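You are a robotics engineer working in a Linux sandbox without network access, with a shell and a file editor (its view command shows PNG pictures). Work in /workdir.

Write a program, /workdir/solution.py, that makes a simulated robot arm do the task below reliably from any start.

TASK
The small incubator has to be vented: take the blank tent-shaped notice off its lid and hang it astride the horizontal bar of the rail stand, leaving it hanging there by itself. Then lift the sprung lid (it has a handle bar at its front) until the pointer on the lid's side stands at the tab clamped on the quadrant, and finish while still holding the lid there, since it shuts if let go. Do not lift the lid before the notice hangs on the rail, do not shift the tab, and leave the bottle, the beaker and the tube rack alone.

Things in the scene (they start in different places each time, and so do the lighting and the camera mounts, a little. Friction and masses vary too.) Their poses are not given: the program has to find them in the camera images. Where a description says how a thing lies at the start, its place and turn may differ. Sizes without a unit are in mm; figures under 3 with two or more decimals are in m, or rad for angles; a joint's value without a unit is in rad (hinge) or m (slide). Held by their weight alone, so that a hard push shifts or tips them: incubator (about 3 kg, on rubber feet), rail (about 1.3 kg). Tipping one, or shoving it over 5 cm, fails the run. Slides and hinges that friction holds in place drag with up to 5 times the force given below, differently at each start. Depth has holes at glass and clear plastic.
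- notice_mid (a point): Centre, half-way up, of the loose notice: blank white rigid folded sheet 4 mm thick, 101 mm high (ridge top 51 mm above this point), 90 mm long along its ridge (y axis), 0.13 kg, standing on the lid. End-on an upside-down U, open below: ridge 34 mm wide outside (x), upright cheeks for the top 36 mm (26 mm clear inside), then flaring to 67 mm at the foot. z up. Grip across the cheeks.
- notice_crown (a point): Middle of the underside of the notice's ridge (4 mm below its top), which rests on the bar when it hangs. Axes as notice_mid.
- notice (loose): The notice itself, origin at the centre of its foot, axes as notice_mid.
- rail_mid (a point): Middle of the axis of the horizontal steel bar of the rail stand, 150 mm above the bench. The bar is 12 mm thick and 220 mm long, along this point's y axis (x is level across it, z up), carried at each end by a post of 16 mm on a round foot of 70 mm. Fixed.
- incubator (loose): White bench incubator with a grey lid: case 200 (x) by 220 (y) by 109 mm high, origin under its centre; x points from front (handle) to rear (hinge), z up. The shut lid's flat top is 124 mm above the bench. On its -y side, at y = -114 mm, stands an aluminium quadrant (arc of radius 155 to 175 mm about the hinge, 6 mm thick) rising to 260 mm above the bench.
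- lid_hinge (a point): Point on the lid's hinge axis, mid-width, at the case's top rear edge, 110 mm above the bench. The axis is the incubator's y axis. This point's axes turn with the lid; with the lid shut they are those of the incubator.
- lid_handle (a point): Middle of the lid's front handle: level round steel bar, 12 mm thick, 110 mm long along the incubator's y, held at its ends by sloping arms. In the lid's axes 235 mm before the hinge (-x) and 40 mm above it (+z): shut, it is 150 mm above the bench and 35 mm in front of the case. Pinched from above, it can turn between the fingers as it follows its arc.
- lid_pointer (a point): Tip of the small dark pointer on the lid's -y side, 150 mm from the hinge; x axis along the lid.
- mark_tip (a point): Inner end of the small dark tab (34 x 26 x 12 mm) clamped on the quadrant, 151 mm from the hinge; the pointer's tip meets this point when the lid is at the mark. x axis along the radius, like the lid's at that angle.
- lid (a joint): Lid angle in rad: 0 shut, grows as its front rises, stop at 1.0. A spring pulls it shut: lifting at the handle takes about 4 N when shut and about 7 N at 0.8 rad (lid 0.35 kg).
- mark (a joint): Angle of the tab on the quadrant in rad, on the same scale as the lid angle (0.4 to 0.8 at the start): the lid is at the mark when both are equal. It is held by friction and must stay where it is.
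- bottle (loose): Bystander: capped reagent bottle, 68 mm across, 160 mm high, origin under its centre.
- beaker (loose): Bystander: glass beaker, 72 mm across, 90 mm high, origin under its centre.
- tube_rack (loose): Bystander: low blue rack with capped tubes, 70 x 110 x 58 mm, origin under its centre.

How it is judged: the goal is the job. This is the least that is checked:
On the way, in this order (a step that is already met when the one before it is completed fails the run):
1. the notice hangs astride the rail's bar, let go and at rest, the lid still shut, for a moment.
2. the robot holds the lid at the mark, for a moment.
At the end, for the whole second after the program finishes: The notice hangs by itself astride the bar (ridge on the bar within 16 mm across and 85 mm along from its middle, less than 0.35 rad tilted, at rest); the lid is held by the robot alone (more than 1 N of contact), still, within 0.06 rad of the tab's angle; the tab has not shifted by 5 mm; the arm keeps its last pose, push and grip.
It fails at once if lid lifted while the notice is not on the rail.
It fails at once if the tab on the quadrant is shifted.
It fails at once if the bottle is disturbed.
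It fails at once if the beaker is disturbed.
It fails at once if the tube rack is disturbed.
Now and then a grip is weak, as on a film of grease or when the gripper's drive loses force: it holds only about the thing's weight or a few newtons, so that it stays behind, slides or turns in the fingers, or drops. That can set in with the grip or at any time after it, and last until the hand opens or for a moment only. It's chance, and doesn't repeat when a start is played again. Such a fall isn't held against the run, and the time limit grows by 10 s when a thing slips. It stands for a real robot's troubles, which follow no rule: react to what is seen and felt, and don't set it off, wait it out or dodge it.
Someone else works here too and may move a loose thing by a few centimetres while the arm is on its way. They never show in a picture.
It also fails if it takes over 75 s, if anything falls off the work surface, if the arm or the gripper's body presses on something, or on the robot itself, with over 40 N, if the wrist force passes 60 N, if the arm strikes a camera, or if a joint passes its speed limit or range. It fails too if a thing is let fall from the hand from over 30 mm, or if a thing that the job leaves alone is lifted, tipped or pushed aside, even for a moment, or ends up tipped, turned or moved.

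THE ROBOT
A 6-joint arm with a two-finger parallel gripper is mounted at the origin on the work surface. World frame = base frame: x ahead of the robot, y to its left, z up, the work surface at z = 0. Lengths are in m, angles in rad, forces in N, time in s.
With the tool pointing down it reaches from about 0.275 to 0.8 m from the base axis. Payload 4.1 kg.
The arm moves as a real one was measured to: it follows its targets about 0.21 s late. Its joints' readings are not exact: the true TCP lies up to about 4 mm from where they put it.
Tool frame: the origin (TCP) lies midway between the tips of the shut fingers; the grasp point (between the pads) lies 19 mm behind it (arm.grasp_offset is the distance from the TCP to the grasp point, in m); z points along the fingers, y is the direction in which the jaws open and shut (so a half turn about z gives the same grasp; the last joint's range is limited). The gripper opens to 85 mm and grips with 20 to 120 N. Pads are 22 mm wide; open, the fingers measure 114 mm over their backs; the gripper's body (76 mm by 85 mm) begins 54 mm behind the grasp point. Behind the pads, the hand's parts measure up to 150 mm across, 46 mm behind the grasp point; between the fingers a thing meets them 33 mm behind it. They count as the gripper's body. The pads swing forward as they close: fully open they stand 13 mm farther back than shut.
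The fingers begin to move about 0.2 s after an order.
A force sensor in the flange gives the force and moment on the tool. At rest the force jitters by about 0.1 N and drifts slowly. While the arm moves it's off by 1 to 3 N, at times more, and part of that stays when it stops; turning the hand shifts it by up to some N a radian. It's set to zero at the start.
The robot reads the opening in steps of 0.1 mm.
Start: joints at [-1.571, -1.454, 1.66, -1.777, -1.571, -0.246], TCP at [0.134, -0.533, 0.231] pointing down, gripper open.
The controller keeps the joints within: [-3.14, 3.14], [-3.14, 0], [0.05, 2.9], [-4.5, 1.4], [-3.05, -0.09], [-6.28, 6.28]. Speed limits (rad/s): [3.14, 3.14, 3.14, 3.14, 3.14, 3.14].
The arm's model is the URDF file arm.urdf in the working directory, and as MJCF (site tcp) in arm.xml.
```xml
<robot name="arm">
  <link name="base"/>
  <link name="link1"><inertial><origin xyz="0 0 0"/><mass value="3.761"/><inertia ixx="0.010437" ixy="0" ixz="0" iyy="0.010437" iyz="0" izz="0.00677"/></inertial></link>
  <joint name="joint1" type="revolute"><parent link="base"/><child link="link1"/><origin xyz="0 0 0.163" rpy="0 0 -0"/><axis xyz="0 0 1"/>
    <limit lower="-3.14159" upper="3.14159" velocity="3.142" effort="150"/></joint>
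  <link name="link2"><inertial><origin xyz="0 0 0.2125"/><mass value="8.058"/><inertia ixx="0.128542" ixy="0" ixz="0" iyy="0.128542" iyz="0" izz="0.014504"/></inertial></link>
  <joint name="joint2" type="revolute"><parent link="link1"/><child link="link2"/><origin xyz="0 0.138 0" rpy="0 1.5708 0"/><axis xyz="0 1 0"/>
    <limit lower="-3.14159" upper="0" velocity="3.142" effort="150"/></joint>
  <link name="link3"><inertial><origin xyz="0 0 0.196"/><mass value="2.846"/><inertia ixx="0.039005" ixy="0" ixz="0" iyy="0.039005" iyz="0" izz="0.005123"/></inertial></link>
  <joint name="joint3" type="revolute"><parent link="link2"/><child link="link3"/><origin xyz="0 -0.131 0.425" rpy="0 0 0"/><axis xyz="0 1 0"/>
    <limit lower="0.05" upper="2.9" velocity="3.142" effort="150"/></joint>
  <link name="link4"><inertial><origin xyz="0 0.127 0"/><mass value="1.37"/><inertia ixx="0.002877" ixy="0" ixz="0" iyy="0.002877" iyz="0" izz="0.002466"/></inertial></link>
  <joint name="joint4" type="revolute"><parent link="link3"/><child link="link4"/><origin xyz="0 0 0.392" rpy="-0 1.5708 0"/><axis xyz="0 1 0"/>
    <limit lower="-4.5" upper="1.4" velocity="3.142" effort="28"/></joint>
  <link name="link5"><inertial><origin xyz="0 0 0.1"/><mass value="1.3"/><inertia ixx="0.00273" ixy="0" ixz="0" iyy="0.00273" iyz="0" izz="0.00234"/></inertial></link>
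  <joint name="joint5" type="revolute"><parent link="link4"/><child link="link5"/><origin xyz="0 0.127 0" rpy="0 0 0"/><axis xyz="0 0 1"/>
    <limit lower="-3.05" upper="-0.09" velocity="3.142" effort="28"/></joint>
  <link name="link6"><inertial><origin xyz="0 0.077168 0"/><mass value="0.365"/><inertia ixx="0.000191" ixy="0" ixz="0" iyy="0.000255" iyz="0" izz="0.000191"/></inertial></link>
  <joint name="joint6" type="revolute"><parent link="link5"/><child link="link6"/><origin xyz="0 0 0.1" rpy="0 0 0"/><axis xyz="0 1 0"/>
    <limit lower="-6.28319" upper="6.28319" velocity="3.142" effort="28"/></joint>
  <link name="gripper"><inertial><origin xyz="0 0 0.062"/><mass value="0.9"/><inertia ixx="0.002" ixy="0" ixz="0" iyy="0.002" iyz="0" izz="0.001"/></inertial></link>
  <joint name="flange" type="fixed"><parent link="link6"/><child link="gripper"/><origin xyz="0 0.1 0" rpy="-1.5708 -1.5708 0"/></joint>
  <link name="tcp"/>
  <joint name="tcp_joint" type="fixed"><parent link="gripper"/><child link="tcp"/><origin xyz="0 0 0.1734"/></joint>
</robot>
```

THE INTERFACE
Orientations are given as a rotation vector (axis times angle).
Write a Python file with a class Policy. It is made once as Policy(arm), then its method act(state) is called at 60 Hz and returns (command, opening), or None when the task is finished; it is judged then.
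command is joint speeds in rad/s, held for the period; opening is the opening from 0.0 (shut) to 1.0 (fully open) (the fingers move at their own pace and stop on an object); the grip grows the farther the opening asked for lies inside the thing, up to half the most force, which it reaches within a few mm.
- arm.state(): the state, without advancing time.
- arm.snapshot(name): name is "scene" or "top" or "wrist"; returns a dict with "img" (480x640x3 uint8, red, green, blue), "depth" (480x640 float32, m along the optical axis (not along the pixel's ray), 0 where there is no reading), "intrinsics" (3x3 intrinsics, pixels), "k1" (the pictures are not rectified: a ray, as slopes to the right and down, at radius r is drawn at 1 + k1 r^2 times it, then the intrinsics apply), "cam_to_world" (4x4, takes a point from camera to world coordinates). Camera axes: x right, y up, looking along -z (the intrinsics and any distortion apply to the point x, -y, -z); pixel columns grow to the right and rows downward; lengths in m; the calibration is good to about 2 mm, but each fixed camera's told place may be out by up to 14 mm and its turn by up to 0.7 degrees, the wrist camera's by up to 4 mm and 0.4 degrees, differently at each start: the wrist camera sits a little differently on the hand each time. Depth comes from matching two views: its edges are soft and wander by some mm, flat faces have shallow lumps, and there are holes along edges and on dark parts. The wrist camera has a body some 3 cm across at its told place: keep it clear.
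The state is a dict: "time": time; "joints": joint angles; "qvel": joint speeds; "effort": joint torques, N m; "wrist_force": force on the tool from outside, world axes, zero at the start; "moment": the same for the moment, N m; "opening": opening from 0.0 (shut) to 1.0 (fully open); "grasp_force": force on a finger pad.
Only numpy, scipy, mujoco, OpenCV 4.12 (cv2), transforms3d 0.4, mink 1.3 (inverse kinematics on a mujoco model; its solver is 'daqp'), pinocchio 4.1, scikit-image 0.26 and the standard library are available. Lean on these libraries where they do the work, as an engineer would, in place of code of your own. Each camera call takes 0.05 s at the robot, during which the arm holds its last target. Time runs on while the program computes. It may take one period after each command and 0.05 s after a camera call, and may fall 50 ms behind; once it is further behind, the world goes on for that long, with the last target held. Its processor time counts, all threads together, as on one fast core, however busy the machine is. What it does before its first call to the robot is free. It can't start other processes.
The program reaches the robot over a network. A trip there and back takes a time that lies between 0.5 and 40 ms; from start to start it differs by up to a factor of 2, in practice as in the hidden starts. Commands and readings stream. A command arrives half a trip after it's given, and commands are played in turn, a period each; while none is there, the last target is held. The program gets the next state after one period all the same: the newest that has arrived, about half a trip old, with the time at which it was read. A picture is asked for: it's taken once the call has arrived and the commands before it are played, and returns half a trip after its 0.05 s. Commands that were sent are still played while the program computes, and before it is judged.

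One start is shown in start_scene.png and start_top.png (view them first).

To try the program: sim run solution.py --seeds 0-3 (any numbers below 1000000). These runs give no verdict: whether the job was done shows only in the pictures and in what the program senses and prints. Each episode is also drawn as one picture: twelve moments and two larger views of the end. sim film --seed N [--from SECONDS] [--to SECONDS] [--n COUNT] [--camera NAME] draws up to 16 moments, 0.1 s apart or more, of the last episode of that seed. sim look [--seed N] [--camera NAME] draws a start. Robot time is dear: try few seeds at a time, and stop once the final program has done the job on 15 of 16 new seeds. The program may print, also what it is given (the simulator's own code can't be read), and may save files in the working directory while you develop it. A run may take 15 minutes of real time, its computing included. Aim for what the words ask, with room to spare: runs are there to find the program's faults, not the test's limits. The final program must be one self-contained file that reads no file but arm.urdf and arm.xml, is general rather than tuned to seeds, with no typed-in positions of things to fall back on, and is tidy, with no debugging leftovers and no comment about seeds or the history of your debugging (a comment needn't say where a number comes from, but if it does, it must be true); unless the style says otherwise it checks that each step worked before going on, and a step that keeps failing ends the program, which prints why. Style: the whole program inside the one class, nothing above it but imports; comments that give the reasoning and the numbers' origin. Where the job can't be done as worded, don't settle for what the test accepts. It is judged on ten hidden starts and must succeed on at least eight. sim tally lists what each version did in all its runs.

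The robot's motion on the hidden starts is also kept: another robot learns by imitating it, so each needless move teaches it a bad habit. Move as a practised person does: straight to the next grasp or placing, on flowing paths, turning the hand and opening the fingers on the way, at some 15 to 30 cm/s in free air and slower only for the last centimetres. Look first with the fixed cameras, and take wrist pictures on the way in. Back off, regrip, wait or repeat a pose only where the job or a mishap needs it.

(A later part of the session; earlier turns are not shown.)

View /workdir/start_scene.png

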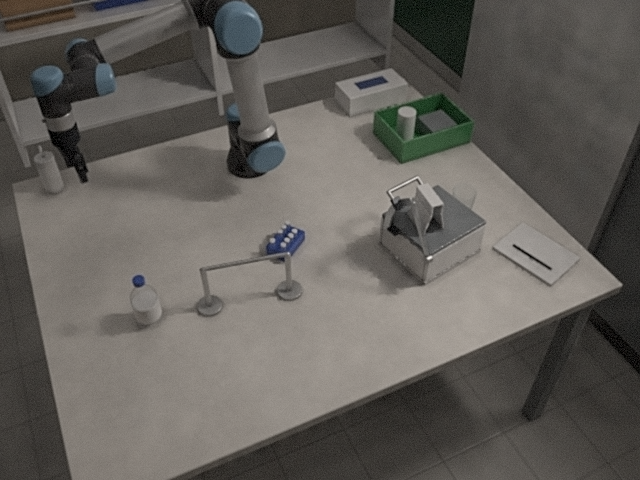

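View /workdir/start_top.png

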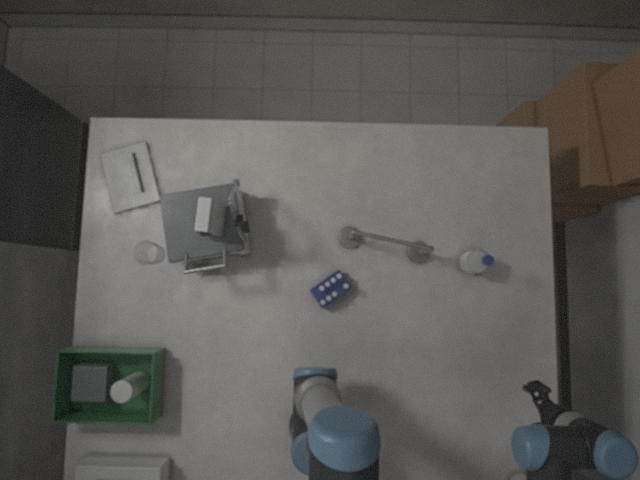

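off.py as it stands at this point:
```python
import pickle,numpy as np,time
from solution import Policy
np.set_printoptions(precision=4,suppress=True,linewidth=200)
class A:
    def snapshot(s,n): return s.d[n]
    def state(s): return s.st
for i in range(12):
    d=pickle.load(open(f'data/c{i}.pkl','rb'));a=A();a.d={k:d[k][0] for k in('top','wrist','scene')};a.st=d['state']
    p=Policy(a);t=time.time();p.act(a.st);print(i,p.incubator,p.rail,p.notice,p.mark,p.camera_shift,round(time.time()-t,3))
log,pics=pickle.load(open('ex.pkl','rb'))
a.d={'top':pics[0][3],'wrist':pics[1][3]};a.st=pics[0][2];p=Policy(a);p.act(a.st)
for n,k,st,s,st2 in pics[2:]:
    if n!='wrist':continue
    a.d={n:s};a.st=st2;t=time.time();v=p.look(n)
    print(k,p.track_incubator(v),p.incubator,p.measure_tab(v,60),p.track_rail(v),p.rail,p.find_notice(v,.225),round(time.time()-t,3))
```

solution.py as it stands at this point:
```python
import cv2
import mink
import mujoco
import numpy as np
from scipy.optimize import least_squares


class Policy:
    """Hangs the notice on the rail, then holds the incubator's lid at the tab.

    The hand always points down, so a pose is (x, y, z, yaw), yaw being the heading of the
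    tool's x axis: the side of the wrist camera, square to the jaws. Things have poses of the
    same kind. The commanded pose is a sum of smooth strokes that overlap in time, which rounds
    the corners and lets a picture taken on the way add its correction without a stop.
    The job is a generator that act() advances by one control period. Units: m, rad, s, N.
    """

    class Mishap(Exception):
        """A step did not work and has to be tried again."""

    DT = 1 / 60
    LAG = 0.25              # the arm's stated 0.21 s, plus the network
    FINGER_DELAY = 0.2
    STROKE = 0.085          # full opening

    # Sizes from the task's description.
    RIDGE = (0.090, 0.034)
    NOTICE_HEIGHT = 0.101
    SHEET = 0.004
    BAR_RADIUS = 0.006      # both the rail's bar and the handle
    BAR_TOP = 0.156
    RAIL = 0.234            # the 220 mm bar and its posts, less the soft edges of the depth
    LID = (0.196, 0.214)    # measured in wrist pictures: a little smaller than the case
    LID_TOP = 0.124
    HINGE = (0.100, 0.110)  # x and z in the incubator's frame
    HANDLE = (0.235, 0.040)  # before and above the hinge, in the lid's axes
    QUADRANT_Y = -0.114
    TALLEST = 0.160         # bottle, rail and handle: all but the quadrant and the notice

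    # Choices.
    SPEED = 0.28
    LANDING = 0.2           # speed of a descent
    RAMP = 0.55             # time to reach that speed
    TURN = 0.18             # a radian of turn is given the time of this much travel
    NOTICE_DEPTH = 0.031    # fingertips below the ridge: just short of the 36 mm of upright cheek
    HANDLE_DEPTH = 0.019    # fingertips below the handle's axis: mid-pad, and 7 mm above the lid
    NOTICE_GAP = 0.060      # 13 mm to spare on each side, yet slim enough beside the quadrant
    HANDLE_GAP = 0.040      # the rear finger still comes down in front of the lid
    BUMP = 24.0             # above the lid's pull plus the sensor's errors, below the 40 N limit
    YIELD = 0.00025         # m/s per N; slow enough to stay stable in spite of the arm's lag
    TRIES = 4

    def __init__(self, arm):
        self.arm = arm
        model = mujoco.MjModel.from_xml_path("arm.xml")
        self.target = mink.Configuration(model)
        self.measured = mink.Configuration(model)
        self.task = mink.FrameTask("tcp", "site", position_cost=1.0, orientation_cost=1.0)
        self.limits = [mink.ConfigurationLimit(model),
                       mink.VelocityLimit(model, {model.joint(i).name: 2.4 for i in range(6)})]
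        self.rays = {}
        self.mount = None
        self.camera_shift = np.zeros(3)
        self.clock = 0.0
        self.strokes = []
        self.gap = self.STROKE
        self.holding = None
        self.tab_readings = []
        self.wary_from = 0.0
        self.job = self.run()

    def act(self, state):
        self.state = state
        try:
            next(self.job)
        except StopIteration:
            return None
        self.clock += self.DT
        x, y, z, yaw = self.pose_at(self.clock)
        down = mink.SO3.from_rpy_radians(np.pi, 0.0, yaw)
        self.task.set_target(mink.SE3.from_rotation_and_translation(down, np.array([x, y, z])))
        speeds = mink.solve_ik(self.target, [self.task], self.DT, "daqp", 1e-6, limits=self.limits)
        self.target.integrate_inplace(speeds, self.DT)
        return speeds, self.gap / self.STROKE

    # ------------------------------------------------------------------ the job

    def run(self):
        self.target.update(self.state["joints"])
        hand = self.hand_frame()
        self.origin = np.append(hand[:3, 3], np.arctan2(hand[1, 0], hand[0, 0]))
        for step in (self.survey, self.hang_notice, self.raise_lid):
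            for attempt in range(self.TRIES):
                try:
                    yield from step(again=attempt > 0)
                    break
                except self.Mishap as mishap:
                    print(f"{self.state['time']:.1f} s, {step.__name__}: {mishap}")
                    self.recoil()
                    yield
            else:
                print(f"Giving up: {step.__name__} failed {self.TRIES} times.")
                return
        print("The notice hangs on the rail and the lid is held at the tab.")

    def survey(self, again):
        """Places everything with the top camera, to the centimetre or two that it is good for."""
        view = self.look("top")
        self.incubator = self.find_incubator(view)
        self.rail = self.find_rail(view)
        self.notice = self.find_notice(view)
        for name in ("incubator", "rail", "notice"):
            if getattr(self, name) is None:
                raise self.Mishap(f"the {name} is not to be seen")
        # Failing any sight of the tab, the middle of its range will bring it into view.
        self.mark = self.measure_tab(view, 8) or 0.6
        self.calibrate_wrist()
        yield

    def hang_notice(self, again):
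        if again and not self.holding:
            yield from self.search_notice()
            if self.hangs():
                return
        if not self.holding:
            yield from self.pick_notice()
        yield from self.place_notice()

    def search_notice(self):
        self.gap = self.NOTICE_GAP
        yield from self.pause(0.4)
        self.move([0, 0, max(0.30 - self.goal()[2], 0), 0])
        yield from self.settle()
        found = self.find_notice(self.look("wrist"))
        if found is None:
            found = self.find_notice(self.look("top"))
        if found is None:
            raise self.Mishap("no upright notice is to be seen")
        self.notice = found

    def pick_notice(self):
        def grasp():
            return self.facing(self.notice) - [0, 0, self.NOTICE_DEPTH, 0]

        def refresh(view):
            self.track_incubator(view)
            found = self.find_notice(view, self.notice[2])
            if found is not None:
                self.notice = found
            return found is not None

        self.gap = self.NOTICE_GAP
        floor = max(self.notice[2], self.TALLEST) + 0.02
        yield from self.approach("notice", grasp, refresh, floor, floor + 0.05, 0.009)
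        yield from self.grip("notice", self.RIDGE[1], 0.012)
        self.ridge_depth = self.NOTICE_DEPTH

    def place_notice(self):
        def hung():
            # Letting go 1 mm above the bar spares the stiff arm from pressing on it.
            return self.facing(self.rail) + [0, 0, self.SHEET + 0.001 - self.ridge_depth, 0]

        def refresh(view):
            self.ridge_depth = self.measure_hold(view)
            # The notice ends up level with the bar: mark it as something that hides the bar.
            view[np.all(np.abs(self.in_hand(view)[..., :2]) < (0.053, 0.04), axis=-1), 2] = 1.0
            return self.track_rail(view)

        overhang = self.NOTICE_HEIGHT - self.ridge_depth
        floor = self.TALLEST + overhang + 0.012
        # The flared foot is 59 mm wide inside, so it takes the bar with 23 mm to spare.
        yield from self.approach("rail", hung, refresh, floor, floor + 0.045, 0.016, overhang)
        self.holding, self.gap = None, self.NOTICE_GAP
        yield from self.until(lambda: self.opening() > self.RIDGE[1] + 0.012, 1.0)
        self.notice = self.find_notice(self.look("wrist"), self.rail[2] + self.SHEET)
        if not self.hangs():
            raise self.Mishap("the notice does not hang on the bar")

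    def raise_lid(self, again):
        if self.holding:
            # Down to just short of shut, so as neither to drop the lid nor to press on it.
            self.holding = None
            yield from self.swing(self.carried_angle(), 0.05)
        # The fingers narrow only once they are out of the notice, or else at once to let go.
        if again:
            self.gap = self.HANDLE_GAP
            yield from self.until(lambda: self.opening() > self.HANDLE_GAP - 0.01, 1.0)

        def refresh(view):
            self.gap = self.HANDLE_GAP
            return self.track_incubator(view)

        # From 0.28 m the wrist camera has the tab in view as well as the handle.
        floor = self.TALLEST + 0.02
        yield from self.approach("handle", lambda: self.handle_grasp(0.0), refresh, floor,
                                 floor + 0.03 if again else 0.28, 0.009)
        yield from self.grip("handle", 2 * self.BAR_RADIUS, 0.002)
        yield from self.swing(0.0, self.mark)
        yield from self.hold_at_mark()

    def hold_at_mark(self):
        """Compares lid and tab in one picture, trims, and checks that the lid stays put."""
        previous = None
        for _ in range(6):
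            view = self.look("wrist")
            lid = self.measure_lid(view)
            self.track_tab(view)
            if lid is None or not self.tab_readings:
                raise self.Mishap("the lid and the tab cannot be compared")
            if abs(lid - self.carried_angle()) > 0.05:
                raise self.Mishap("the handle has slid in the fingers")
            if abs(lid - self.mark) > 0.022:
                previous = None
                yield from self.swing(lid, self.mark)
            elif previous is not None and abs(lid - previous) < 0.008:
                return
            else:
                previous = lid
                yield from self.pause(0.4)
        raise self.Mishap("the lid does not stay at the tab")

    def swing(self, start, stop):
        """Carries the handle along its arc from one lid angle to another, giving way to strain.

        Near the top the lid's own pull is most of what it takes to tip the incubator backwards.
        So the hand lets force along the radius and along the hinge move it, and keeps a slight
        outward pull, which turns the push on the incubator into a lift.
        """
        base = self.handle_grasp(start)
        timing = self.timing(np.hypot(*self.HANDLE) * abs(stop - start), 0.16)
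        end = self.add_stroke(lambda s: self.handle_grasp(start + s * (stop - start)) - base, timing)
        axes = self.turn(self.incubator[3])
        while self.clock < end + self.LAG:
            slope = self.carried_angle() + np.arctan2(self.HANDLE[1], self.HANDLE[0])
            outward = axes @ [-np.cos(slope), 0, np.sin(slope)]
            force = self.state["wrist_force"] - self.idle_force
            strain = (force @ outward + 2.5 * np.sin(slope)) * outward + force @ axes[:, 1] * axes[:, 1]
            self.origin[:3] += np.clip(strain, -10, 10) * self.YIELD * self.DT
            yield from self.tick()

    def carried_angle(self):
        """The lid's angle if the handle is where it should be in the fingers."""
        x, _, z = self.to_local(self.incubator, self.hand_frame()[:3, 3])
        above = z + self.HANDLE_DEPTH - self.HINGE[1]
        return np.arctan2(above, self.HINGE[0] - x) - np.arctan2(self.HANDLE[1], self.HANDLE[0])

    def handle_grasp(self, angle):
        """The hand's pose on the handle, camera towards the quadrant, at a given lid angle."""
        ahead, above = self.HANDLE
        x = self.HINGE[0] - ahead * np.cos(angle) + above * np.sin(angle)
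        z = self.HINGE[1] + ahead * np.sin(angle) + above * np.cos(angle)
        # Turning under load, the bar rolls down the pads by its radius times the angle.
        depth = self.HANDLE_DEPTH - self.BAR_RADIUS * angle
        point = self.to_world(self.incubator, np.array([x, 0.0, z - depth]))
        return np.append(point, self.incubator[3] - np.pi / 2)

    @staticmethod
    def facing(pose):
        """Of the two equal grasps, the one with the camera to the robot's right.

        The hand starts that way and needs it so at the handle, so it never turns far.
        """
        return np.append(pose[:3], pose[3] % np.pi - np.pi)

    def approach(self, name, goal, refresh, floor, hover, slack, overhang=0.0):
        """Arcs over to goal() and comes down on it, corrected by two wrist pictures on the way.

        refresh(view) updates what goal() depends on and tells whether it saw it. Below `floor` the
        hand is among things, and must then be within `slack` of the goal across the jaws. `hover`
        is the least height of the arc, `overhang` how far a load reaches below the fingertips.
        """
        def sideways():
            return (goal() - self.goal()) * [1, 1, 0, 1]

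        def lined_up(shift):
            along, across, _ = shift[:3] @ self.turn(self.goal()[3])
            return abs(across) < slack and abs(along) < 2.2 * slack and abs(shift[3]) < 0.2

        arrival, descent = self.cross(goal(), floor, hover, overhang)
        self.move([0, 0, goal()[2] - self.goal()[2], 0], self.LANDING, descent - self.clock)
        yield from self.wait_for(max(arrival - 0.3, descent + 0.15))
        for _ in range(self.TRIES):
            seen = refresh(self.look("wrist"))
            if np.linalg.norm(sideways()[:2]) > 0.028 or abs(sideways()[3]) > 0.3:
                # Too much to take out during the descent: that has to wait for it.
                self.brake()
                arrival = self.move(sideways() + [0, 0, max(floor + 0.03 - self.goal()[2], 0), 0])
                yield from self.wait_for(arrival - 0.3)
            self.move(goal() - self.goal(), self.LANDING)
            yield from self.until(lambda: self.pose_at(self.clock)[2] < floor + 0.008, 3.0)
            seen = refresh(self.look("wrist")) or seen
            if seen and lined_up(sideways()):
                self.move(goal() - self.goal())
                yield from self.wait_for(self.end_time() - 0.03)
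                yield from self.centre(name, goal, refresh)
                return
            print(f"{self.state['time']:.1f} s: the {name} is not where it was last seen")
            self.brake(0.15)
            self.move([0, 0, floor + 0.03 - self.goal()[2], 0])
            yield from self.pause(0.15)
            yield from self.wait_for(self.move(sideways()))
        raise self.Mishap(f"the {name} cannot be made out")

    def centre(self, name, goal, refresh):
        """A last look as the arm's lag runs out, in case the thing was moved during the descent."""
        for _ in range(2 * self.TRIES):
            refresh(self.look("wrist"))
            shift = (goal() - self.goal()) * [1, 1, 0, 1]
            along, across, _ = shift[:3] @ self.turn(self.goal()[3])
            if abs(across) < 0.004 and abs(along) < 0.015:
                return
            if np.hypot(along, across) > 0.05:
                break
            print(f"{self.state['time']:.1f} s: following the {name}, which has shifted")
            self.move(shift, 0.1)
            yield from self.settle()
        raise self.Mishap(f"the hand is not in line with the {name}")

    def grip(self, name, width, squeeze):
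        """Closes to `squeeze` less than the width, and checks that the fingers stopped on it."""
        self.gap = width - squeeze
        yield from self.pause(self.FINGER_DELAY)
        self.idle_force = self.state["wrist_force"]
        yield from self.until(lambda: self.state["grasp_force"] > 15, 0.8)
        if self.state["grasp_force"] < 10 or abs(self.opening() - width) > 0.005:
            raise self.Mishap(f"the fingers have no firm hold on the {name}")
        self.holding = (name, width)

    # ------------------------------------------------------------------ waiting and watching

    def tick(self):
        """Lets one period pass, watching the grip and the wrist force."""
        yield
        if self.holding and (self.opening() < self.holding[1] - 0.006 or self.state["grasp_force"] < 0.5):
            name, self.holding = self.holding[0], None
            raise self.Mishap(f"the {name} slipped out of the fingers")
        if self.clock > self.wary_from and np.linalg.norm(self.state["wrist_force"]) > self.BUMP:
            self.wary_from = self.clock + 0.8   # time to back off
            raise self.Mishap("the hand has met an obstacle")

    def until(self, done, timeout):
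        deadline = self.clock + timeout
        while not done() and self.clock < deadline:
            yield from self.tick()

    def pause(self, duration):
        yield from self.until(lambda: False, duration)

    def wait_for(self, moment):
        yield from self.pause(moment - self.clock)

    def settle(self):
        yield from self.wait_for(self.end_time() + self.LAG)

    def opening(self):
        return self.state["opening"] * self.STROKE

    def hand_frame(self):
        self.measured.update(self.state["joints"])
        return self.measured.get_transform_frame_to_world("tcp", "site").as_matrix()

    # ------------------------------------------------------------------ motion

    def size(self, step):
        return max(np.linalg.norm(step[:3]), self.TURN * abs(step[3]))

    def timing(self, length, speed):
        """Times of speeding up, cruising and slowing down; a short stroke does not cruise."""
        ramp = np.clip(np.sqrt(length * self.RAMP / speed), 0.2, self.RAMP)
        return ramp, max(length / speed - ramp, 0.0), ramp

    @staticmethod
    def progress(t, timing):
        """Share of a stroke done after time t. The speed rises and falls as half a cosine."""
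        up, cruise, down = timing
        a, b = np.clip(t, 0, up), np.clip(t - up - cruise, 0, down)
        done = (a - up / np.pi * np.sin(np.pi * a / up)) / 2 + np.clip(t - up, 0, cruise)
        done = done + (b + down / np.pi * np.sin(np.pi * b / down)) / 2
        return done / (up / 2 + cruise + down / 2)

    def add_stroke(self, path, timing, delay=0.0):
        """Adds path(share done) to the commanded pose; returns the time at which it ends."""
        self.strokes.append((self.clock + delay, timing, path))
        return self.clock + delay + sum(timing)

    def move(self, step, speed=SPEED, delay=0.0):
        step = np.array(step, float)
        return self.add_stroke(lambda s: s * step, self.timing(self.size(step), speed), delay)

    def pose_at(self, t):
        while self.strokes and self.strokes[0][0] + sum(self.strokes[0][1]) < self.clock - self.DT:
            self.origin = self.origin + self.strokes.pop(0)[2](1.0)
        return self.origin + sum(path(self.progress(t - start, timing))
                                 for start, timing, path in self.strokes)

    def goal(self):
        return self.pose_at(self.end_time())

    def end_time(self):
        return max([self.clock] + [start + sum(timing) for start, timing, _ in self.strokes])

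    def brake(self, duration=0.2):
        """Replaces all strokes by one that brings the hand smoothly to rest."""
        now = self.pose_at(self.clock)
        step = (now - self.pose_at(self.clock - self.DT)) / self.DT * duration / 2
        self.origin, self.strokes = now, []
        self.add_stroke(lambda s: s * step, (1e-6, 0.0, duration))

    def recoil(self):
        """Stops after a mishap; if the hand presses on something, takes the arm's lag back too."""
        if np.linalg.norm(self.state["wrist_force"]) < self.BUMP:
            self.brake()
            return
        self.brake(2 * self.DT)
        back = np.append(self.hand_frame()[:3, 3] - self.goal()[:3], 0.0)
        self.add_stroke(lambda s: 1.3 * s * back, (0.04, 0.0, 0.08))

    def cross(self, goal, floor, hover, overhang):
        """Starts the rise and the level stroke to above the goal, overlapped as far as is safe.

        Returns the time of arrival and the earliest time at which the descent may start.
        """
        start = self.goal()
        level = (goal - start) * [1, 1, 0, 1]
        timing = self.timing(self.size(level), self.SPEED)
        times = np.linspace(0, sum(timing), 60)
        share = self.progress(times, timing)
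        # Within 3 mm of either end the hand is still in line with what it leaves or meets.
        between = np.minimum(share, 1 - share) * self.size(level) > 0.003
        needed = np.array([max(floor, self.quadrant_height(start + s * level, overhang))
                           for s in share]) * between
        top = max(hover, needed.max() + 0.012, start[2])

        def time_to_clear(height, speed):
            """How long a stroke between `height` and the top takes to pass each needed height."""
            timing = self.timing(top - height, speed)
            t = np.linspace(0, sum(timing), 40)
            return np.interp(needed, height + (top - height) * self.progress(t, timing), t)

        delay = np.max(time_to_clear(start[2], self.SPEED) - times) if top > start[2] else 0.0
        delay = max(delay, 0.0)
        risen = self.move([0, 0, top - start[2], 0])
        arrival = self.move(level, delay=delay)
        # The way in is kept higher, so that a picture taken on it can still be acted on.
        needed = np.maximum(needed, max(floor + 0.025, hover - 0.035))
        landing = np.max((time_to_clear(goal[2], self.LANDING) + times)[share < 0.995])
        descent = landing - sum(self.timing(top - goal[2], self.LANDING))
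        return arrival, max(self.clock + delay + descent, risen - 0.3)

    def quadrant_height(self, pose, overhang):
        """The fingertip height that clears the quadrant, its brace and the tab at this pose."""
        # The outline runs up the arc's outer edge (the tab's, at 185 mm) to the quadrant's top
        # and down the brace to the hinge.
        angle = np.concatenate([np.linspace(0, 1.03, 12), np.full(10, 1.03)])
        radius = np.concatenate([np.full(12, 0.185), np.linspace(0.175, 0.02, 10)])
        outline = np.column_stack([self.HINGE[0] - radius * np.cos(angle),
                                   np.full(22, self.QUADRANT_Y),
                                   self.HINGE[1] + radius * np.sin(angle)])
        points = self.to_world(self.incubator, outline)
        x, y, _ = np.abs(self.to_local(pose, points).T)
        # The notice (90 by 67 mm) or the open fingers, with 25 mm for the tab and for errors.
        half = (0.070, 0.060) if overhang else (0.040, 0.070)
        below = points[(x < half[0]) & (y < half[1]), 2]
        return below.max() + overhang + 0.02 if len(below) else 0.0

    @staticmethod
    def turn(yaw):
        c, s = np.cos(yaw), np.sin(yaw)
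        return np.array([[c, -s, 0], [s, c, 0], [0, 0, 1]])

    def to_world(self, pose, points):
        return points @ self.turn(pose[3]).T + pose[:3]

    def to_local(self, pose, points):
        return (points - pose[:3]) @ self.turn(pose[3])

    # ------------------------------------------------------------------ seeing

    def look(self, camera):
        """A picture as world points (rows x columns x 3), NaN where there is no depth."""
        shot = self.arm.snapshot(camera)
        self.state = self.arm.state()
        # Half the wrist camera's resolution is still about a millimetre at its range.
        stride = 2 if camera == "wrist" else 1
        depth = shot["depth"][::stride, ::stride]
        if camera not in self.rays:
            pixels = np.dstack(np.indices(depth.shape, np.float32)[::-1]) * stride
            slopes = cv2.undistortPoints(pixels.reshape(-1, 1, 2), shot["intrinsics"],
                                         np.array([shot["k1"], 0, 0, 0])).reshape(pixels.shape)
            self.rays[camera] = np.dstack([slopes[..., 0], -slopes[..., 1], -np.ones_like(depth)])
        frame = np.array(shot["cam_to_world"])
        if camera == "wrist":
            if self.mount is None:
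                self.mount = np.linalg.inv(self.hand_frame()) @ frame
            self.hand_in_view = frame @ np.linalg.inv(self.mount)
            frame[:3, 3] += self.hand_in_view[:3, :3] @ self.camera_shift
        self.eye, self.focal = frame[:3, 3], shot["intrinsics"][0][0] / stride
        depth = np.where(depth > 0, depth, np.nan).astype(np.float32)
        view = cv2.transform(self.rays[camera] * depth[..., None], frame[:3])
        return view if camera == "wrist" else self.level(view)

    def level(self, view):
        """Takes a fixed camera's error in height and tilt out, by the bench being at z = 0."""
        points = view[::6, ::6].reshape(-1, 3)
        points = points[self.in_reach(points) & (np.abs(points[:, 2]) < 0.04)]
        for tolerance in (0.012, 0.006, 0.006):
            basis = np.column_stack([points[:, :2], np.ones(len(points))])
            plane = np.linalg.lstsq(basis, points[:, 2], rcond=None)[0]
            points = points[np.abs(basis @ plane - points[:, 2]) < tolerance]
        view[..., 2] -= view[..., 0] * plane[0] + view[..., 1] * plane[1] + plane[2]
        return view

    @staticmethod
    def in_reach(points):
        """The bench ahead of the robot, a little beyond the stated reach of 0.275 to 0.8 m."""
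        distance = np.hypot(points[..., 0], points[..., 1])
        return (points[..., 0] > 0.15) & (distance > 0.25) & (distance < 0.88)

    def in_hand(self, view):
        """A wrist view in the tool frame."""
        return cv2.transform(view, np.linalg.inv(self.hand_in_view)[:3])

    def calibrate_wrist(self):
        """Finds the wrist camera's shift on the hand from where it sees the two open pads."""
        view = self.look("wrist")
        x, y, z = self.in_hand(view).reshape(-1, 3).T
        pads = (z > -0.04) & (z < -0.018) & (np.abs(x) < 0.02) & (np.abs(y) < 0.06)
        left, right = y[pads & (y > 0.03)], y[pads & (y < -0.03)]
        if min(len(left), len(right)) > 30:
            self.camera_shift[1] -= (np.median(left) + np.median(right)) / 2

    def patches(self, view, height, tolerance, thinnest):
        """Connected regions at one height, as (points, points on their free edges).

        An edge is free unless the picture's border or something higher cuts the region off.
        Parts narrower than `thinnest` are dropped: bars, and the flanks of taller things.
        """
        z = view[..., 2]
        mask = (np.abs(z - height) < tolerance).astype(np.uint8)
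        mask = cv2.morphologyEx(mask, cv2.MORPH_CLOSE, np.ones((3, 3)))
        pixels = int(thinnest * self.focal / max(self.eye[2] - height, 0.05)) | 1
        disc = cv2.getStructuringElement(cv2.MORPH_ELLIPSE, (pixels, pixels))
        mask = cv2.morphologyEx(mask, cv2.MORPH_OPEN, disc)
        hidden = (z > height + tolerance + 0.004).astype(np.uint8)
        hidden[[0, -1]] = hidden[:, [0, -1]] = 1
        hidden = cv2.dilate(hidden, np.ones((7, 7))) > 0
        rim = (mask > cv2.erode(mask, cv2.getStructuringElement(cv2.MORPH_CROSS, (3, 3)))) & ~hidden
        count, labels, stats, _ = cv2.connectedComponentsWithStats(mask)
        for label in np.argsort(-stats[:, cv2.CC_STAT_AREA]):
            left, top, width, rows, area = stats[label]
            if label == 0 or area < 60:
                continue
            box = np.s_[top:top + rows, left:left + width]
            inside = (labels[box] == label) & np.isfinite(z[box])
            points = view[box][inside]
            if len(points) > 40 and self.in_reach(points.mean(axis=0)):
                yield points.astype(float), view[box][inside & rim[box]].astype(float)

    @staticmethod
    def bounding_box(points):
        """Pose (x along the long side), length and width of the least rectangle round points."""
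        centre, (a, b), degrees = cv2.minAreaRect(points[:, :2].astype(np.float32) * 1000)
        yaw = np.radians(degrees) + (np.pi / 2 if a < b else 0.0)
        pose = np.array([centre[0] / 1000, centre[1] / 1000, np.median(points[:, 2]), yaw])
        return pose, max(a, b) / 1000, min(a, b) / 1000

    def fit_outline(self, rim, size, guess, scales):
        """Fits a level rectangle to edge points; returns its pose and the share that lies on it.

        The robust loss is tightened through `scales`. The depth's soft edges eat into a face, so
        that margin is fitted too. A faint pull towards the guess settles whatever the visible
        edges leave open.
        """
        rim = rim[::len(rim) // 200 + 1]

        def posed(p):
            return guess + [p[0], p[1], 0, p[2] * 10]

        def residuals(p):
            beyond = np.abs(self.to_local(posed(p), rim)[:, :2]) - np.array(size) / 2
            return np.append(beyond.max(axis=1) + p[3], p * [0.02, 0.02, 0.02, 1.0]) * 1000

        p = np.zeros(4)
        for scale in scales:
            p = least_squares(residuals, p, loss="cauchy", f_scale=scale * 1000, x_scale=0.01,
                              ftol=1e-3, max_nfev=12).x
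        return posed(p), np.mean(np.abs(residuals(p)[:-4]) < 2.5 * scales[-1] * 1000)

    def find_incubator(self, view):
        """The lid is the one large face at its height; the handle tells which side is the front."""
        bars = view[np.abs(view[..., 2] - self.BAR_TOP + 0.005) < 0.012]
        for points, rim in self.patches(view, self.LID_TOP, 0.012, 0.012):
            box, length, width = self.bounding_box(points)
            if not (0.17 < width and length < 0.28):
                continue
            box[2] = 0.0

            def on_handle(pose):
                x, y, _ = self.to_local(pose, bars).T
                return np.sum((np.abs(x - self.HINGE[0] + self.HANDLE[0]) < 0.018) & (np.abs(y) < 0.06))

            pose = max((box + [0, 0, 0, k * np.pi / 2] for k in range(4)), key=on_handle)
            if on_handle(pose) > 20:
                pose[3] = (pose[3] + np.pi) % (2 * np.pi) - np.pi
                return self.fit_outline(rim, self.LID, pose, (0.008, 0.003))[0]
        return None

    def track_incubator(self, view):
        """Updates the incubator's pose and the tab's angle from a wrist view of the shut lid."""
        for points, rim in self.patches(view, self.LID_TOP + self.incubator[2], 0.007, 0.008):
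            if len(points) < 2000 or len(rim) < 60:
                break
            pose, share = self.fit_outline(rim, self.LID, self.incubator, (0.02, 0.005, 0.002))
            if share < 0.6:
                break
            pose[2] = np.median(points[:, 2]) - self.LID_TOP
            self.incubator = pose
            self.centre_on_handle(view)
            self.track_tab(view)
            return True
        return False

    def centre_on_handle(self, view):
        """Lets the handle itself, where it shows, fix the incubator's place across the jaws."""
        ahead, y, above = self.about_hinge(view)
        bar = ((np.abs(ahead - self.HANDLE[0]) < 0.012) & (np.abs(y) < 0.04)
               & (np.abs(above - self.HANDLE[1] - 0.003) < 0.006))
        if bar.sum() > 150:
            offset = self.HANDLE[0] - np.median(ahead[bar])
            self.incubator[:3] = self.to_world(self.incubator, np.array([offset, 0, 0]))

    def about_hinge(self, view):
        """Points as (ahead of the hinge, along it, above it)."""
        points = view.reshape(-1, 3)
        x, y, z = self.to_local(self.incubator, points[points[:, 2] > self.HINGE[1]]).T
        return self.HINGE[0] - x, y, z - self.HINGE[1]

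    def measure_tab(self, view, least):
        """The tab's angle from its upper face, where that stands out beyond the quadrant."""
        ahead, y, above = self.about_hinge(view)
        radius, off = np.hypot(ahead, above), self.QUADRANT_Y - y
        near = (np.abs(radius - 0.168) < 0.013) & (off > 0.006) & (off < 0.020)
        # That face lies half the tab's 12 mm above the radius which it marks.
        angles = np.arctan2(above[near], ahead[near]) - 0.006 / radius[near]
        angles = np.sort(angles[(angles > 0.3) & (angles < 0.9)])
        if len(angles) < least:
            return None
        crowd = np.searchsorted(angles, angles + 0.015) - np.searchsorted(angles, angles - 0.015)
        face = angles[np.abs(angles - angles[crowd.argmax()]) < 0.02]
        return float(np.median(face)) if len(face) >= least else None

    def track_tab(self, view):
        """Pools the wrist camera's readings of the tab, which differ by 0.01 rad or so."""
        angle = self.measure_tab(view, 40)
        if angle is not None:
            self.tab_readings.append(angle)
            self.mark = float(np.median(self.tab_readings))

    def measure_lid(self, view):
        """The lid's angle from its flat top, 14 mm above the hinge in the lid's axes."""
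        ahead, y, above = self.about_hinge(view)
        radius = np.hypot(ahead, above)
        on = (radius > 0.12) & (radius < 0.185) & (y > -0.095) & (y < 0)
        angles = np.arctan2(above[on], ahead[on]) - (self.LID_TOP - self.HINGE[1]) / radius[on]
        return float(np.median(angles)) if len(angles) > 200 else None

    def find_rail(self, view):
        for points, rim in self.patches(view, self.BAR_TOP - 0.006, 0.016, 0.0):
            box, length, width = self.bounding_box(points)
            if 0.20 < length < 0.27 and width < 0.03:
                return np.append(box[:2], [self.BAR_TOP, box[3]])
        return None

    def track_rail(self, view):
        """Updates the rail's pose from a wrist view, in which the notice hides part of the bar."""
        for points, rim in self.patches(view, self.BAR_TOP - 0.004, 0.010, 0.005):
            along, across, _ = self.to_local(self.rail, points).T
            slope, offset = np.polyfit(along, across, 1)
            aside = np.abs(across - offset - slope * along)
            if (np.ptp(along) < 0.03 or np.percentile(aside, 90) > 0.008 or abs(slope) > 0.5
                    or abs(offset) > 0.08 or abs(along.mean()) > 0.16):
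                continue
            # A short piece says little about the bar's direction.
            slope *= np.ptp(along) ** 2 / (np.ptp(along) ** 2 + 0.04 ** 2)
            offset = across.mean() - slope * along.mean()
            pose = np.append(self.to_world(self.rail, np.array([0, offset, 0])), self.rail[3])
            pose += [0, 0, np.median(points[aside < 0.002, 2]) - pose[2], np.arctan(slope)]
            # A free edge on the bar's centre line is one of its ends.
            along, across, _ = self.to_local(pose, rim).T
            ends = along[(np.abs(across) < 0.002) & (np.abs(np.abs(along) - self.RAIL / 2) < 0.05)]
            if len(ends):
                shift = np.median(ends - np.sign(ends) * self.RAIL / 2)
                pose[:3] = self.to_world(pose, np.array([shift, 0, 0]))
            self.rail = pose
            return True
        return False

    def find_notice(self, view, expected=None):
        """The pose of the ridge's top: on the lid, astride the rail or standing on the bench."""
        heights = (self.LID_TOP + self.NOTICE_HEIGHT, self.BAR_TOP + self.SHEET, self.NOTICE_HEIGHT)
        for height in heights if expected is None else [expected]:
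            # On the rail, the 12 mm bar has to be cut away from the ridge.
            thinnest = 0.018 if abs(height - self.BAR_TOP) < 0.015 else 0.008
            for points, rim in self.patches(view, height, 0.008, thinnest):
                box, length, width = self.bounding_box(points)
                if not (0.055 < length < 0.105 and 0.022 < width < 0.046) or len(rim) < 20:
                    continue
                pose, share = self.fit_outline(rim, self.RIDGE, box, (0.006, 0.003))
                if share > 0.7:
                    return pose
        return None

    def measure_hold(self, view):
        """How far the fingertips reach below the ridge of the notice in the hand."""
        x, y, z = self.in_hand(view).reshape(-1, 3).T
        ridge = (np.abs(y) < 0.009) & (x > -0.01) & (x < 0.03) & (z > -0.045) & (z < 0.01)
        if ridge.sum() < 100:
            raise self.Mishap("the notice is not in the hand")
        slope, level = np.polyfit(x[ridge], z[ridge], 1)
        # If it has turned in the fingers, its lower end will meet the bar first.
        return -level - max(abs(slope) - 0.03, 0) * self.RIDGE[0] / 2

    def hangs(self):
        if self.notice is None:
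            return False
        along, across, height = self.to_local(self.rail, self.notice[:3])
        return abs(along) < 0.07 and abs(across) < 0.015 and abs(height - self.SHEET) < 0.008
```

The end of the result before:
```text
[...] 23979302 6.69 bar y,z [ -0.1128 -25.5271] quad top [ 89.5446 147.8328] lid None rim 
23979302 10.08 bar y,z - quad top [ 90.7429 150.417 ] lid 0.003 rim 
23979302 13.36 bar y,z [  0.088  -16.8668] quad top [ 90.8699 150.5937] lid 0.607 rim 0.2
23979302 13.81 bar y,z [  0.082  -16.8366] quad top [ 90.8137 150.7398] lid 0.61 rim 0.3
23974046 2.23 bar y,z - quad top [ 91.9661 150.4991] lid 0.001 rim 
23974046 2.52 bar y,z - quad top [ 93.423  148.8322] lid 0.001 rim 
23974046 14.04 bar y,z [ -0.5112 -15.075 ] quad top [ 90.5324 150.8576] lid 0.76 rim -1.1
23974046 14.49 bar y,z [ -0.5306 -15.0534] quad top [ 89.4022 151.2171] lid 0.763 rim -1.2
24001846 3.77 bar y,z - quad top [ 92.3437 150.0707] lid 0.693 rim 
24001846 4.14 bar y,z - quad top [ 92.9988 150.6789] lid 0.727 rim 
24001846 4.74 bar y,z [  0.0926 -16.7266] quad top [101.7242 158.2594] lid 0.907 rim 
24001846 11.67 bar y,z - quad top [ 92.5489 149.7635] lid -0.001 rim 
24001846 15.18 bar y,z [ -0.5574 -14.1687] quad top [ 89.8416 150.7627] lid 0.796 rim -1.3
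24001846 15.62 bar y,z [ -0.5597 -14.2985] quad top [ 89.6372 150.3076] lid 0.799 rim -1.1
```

```bash
cd /workdir; python - <<'E'
s=open('solution.py').read()
a=s.index("    def hang_notice(");b=s.index("    def hold_at_mark(")
s=s[:a]+'''    def hang_notice(self, again):
        if again and not self.holding:
            yield from self.search_notice()
            if self.hangs():
                return
        if not self.holding:
            yield from self.pick_notice()
        yield from self.place_notice()

    def search_notice(self):
        """Finds the notice after it has left the hand, stepping back if the hand hides it."""
        self.gap = self.STROKE if self.goal()[2] > 0.27 else self.NOTICE_GAP
        yield from self.until(lambda: self.opening() > self.NOTICE_GAP - 0.01, 1.0)
        # 0.29 m clears the quadrant, and shows the bench for some 0.3 m around.
        self.move([0, 0, max(0.29 - self.goal()[2], 0), 0])
        for step_back in (0.0, 0.08, 0.08):
            self.move(np.append(self.turn(self.goal()[3]) @ [-step_back, 0, 0], 0))
            yield from self.settle()
            for camera in ("wrist", "top"):
                view = self.look(camera)
                self.notice = self.find_notice(view)
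                if self.hangs():
                    return
                if self.notice is not None:
                    if not self.room_for_hand(view, self.notice_grasp()):
                        raise self.Hopeless("the notice stands too close to something to be gripped")
                    return
        raise self.Hopeless("the notice is out of sight or has fallen over, and cannot be gripped")

    def pick_notice(self):
        def refresh(view):
            before = self.incubator
            if self.track_incubator(view) and not self.rail_corrected:
                # The top camera's error is much the same at the rail as at the incubator.
                self.rail[:2] += np.clip(self.incubator[:2] - before[:2], -0.02, 0.02)
                self.rail_corrected = True
            found = self.find_notice(view, self.notice[2])
            if found is not None:
                self.notice = found
            return found is not None

        self.gap = self.NOTICE_GAP
        floor = max(self.notice[2], self.TALLEST) + 0.02
        yield from self.approach("notice", self.notice_grasp, refresh, floor, floor + 0.05)
        yield from self.grip("notice", self.RIDGE[1], 0.012)
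        self.ridge_depth = self.NOTICE_DEPTH

    def place_notice(self):
        def hung():
            # Letting go 1 mm above the bar spares the stiff arm from pressing on it.
            return self.facing(self.rail) + [0, 0, self.SHEET + 0.001 - self.ridge_depth, 0]

        def poised():
            return hung() + [0, 0, self.NOTICE_HEIGHT + 0.002, 0]   # the foot 7 mm above the bar

        def refresh(view):
            self.ridge_depth = self.measure_hold(view)
            # The notice ends up level with the bar: mark it as something that hides the bar.
            view[np.all(np.abs(self.in_hand(view)[..., :2]) < (0.053, 0.04), axis=-1), 2] = 1.0
            return self.track_rail(view)

        overhang = self.NOTICE_HEIGHT - self.ridge_depth
        floor = self.TALLEST + overhang + 0.008
        yield from self.reach(poised, refresh, floor, floor + 0.045, 0.1, overhang)
        # The stand is light, and the foot must not come down on a bar that was just moved: so the
        # hand slows for a look right above it. The foot takes the bar with 23 mm to spare.
        if not (yield from self.centre("rail", poised, refresh, 0.012)):
            self.rail[:3] -= self.turn(self.goal()[3]) @ [0.03, 0, 0]
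            raise self.Mishap("the notice hides the bar")
        self.move(hung() - self.goal(), self.LANDING)
        yield from self.centre("rail", hung, refresh, 0.004)
        self.holding, self.gap = None, self.NOTICE_GAP
        yield from self.until(lambda: self.opening() > self.RIDGE[1] + 0.012, 1.0)
        self.notice = self.find_notice(self.look("wrist"), self.rail[2] + self.SHEET)
        if not self.hangs():
            raise self.Mishap("the notice does not hang on the bar")

    def raise_lid(self, again):
        def refresh(view):
            self.gap = self.HANDLE_GAP
            return self.track_incubator(view)

        if self.holding:
            # Down to just short of shut, so as neither to drop the lid nor to press on it.
            self.holding = None
            yield from self.swing(self.carried_angle(), 0.05)
        if again:
            self.gap = self.HANDLE_GAP
            yield from self.until(lambda: self.opening() > self.HANDLE_GAP - 0.01, 1.0)
        # From 0.28 m the wrist camera takes in the whole lid, and often the tab as well.
        floor = self.TALLEST + 0.02
        hover = floor + 0.03 if again else 0.28
        yield from self.approach("handle", lambda: self.handle_grasp(0.0), refresh, floor, hover)
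        # A light pinch (about 33 N) lets the bar turn between the pads with little drag.
        yield from self.grip("handle", 2 * self.BAR_RADIUS, 0.002)
        yield from self.swing(0.0, self.mark)
        yield from self.hold_at_mark()

'''+s[b:]
a=s.index("    def approach(");b=s.index("    def until(")
s=s[:a]+'''    def reach(self, goal, refresh, floor, hover, lead, overhang=0.0):
        """Arcs over to goal() and starts down on it, corrected by a wrist picture on the way.

        refresh(view) updates what goal() depends on and tells whether it saw it; the picture is
        taken `lead` before the level stroke ends. Below `floor` the hand is among things and moves
        only up or down. `hover` is the least height of the arc, `overhang` how far a load reaches
        below the fingertips.
        """
        arrival, descent = self.cross(goal(), floor, hover, overhang)
        self.move([0, 0, goal()[2] - self.goal()[2], 0], self.LANDING, descent - self.clock)
        yield from self.wait_for(max(arrival - lead, descent + 0.15))
        seen = refresh(self.look("wrist"))
        along, across, turn = self.offset(goal())
        if np.hypot(along, across) > 0.028 or abs(turn) > 0.3:
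            yield from self.realign(goal, floor)
        self.move(goal() - self.goal(), self.LANDING)
        return seen

    def realign(self, goal, floor):
        """Breaks off a descent for a correction too large to be made on the way down."""
        self.brake(0.15)
        self.move([0, 0, max(floor + 0.02 - self.goal()[2], 0), 0])
        yield from self.wait_for(self.move((goal() - self.goal()) * [1, 1, 0, 1], delay=0.1) - 0.2)

    def approach(self, name, goal, refresh, floor, hover):
        """Brings the open fingers round a thing, looking again just before they are level with it."""
        seen = yield from self.reach(goal, refresh, floor, hover, 0.3)
        for _ in range(self.TRIES):
            yield from self.until(lambda: self.pose_at(self.clock)[2] < floor + 0.008, 3.0)
            seen = refresh(self.look("wrist")) or seen
            along, across, turn = self.offset(goal())
            # The open fingers have 13 mm to spare on each side.
            if seen and abs(across) < 0.009 and abs(along) < 0.02 and abs(turn) < 0.2:
                self.move(goal() - self.goal())
                yield from self.centre(name, goal, refresh, 0.004)
                return
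            self.report(f"the {name} is not where it was last seen")
            yield from self.realign(goal, floor)
            self.move(goal() - self.goal(), self.LANDING)
        raise self.Mishap(f"the {name} cannot be made out")

    def centre(self, name, goal, refresh, tolerance):
        """Looks as the stroke runs out, and follows the thing if it was moved in the meantime.

        Returns whether the thing was seen.
        """
        yield from self.wait_for(self.end_time() - 0.03)
        for _ in range(2 * self.TRIES):
            seen = refresh(self.look("wrist"))
            along, across, _ = self.offset(goal())
            if abs(across) < tolerance and abs(along) < 0.03:
                return seen
            self.report(f"following the {name}, which has shifted")
            self.move((goal() - self.goal()) * [1, 1, 0, 1], 0.15)
            yield from self.wait_for(self.end_time() + 0.1)
        raise self.Mishap(f"the hand does not get in line with the {name}")

    def offset(self, pose):
        """How far a pose lies from where the hand is bound: along, across the jaws, and turned."""
        along, across, _ = self.to_local(self.goal(), pose[:3])
        return along, across, pose[3] - self.goal()[3]

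    def grip(self, name, width, squeeze):
        """Closes to `squeeze` less than the width; if the grip comes out weak, closes afresh."""
        for _ in range(self.TRIES):
            self.gap = width - squeeze
            yield from self.pause(self.FINGER_DELAY)
            self.idle_force = self.state["wrist_force"]
            yield from self.until(lambda: self.state["grasp_force"] > self.FIRM, 0.7)
            if abs(self.opening() - width) > 0.005 or self.fingers_empty():
                break
            if self.state["grasp_force"] > self.FIRM:
                self.holding = name
                return
            self.report(f"the grip on the {name} is weak")
            self.gap = width + 0.025
            yield from self.until(lambda: self.opening() > width + 0.02, 1.0)
        raise self.Mishap(f"the fingers have no hold on the {name}")

    # ------------------------------------------------------------------ waiting and watching

    def tick(self):
        """Lets one period pass, watching the grip and the wrist force."""
        yield
        if self.holding and self.fingers_empty():
            name, self.holding = self.holding, None
            raise self.Mishap(f"the {name} slipped out of the fingers")
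        if self.clock > self.wary_from and self.pressing():
            self.wary_from = self.clock + 0.8   # time to back off
            raise self.Mishap("the hand has met an obstacle")

    def fingers_empty(self):
        return self.opening() < self.gap + 0.0004 and self.state["grasp_force"] < 1

    def pressing(self):
        """Nothing in the job pushes the hand up, and the lid pulls with 15 N at the most."""
        force = self.state["wrist_force"]
        return force[2] > 12 or np.linalg.norm(force) > 24

    def report(self, text):
        print(f"{self.state['time']:.1f} s: {text}")

'''+s[b:]
s=s.replace('''    def handle_grasp(''','''    def notice_grasp(self):
        return self.facing(self.notice) - [0, 0, self.NOTICE_DEPTH, 0]

    def handle_grasp(''')
s=s.replace('''        """A step did not work and has to be tried again."""
''','''        """A step did not work and has to be tried again."""

    class Hopeless(Exception):
        """The job cannot be carried on with."""
''')
a=s.index("        for step in (self.survey");b=s.index("    def survey(")
s=s[:a]+'''        try:
            for step in (self.survey, self.hang_notice, self.raise_lid):
                yield from self.persist(step)
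            self.report("the notice hangs on the rail and the lid is held at the tab")
        except self.Hopeless as reason:
            self.report(f"giving up, {reason}")
            while self.clock < self.end_time():
                yield

    def persist(self, step):
        for attempt in range(self.TRIES):
            try:
                yield from step(again=attempt > 0)
                return
            except self.Mishap as mishap:
                self.report(mishap)
                self.recoil()
                yield
        raise self.Hopeless(f"{step.__name__} failed {self.TRIES} times")

'''+s[b:]
s=s.replace("if np.linalg.norm(self.state[\"wrist_force\"]) < self.BUMP:","if not self.pressing():")
import re
s=re.sub(r"    BUMP = .*\n","    FIRM = 15.0             # pad force of a sound grip; the least the gripper is rated for is 20 N\n",s)
s=s.replace("        self.tab_readings = []\n","        self.tab_readings = []\n        self.rail_corrected = False\n")
s=s.replace("(np.ptp(along) < 0.03 or","(np.ptp(along) < 0.022 or").replace("(z > -0.045) & (z < 0.01)","(z > -0.055) & (z < 0.01)")
s=s.replace('''            if abs(lid - self.carried_angle()) > 0.05:
                raise self.Mishap("the handle has slid in the fingers")''','''            if abs(lid - self.carried_angle()) > 0.05 or self.state["grasp_force"] < self.FIRM / 2:
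                raise self.Mishap("the hold on the handle is failing")''')
s=s.replace('''    def hangs(self):''','''    def room_for_hand(self, view, pose):
        """Whether the fingers, their links and the gripper's body fit at a pose among things."""
        points = view[view[..., 2] < 0.265]   # the hand itself is higher than that
        x, y, z = self.to_local(pose, points).T
        x, y = np.abs(x), np.abs(y)
        fingers = (x < 0.014) & (y > 0.028) & (y < 0.048) & (z > 0.0)
        links = (x < 0.02) & (y < 0.066) & (z > 0.045)
        body = (x < 0.04) & (y < 0.045) & (z > 0.07)
        return np.sum(fingers | links | body) < 40

    def hangs(self):''')
s=s.replace("""        if self.notice is None:
            return False
""","""        if self.notice is None:
            return False
""")
open('solution.py','w').write(s)
E
python off.py | head -3 | cut -c1-150
# fault injection, development only
cat > inject.py <<'E'

_P2=Policy
class Policy(_P2):
    def act(s, st):
        r=_P2.act(s,st)
        if r is None: return r
        if not hasattr(s,'t_hold'): s.t_hold={}
        if s.holding: s.t_hold.setdefault(s.holding,st['time'])
        for name,delay in FAULTS.items():
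            t=s.t_hold.get(name)
            if t is not None and delay<st['time']-t<delay+0.15: return r[0],(0.037 if name=='notice' else 0.024)/0.085
        return r
E
cat > gof.sh <<'E'
(cat solution.py devtail.py; echo "FAULTS=$2"; cat inject.py) > devf.py; sim run devf.py --seeds $1 | grep -v drawn
E
sh gof.sh 13 "{'notice':0.0,'handle':0.3}"; sh gof.sh 18-19 "{'notice':1.5,'handle':0.9}"
```

```text
0 [ 0.5408  0.2582  0.     -0.2431] [ 0.6088 -0.0947  0.156   1.7357] [0.562  0.2522 0.2248 2.423 ] 0.6834788222827177 [ 0.     -0.0015  0.    ] 0.059
1 [ 0.4782 -0.1802  0.      0.2176] [0.5418 0.358  0.156  1.5013] [ 0.4678 -0.1809  0.2241  3.0039] 0.8107260742428681 [0.     0.0025 0.    ] 0.049
2 [ 0.5304  0.3006  0.     -0.1993] [ 0.5803 -0.1979  0.156   1.2227] [0.5665 0.3034 0.2247 0.9212] 0.7334395392427049 [ 0.     -0.0007  0.    ] 0.046
seed 13: ran (17.46 s)
  peaks (forces smoothed over 0.04 s; joint_speed as a share of its limit): {'wrist_N': 13.45, 'joint_speed': 0.37}; upsets: ['rail was moved 32 mm at 5.9 s']
  printed:
    11.8 s: the handle slipped out of the fingers
    16.2 s: the notice hangs on the rail and the lid is held at the tab
    log 24184491
1 run
seed 18: ran (14.11 s)
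  peaks (forces smoothed over 0.04 s; joint_speed as a share of its limit): {'wrist_N': 13.96, 'joint_speed': 0.44}
  printed:
    5.9 s: the notice slipped out of the fingers
    12.8 s: the notice hangs on the rail and the lid is held at the tab
    log 24203812
seed 19: ran (21.42 s, 0.05 s of it while the program computed)
  peaks (forces smoothed over 0.04 s; joint_speed as a share of its limit): {'wrist_N': 16.99, 'joint_speed': 0.24}
  printed:
    5.3 s: the notice slipped out of the fingers
    20.1 s: the notice hangs on the rail and the lid is held at the tab
    log 24213645
2 run
```

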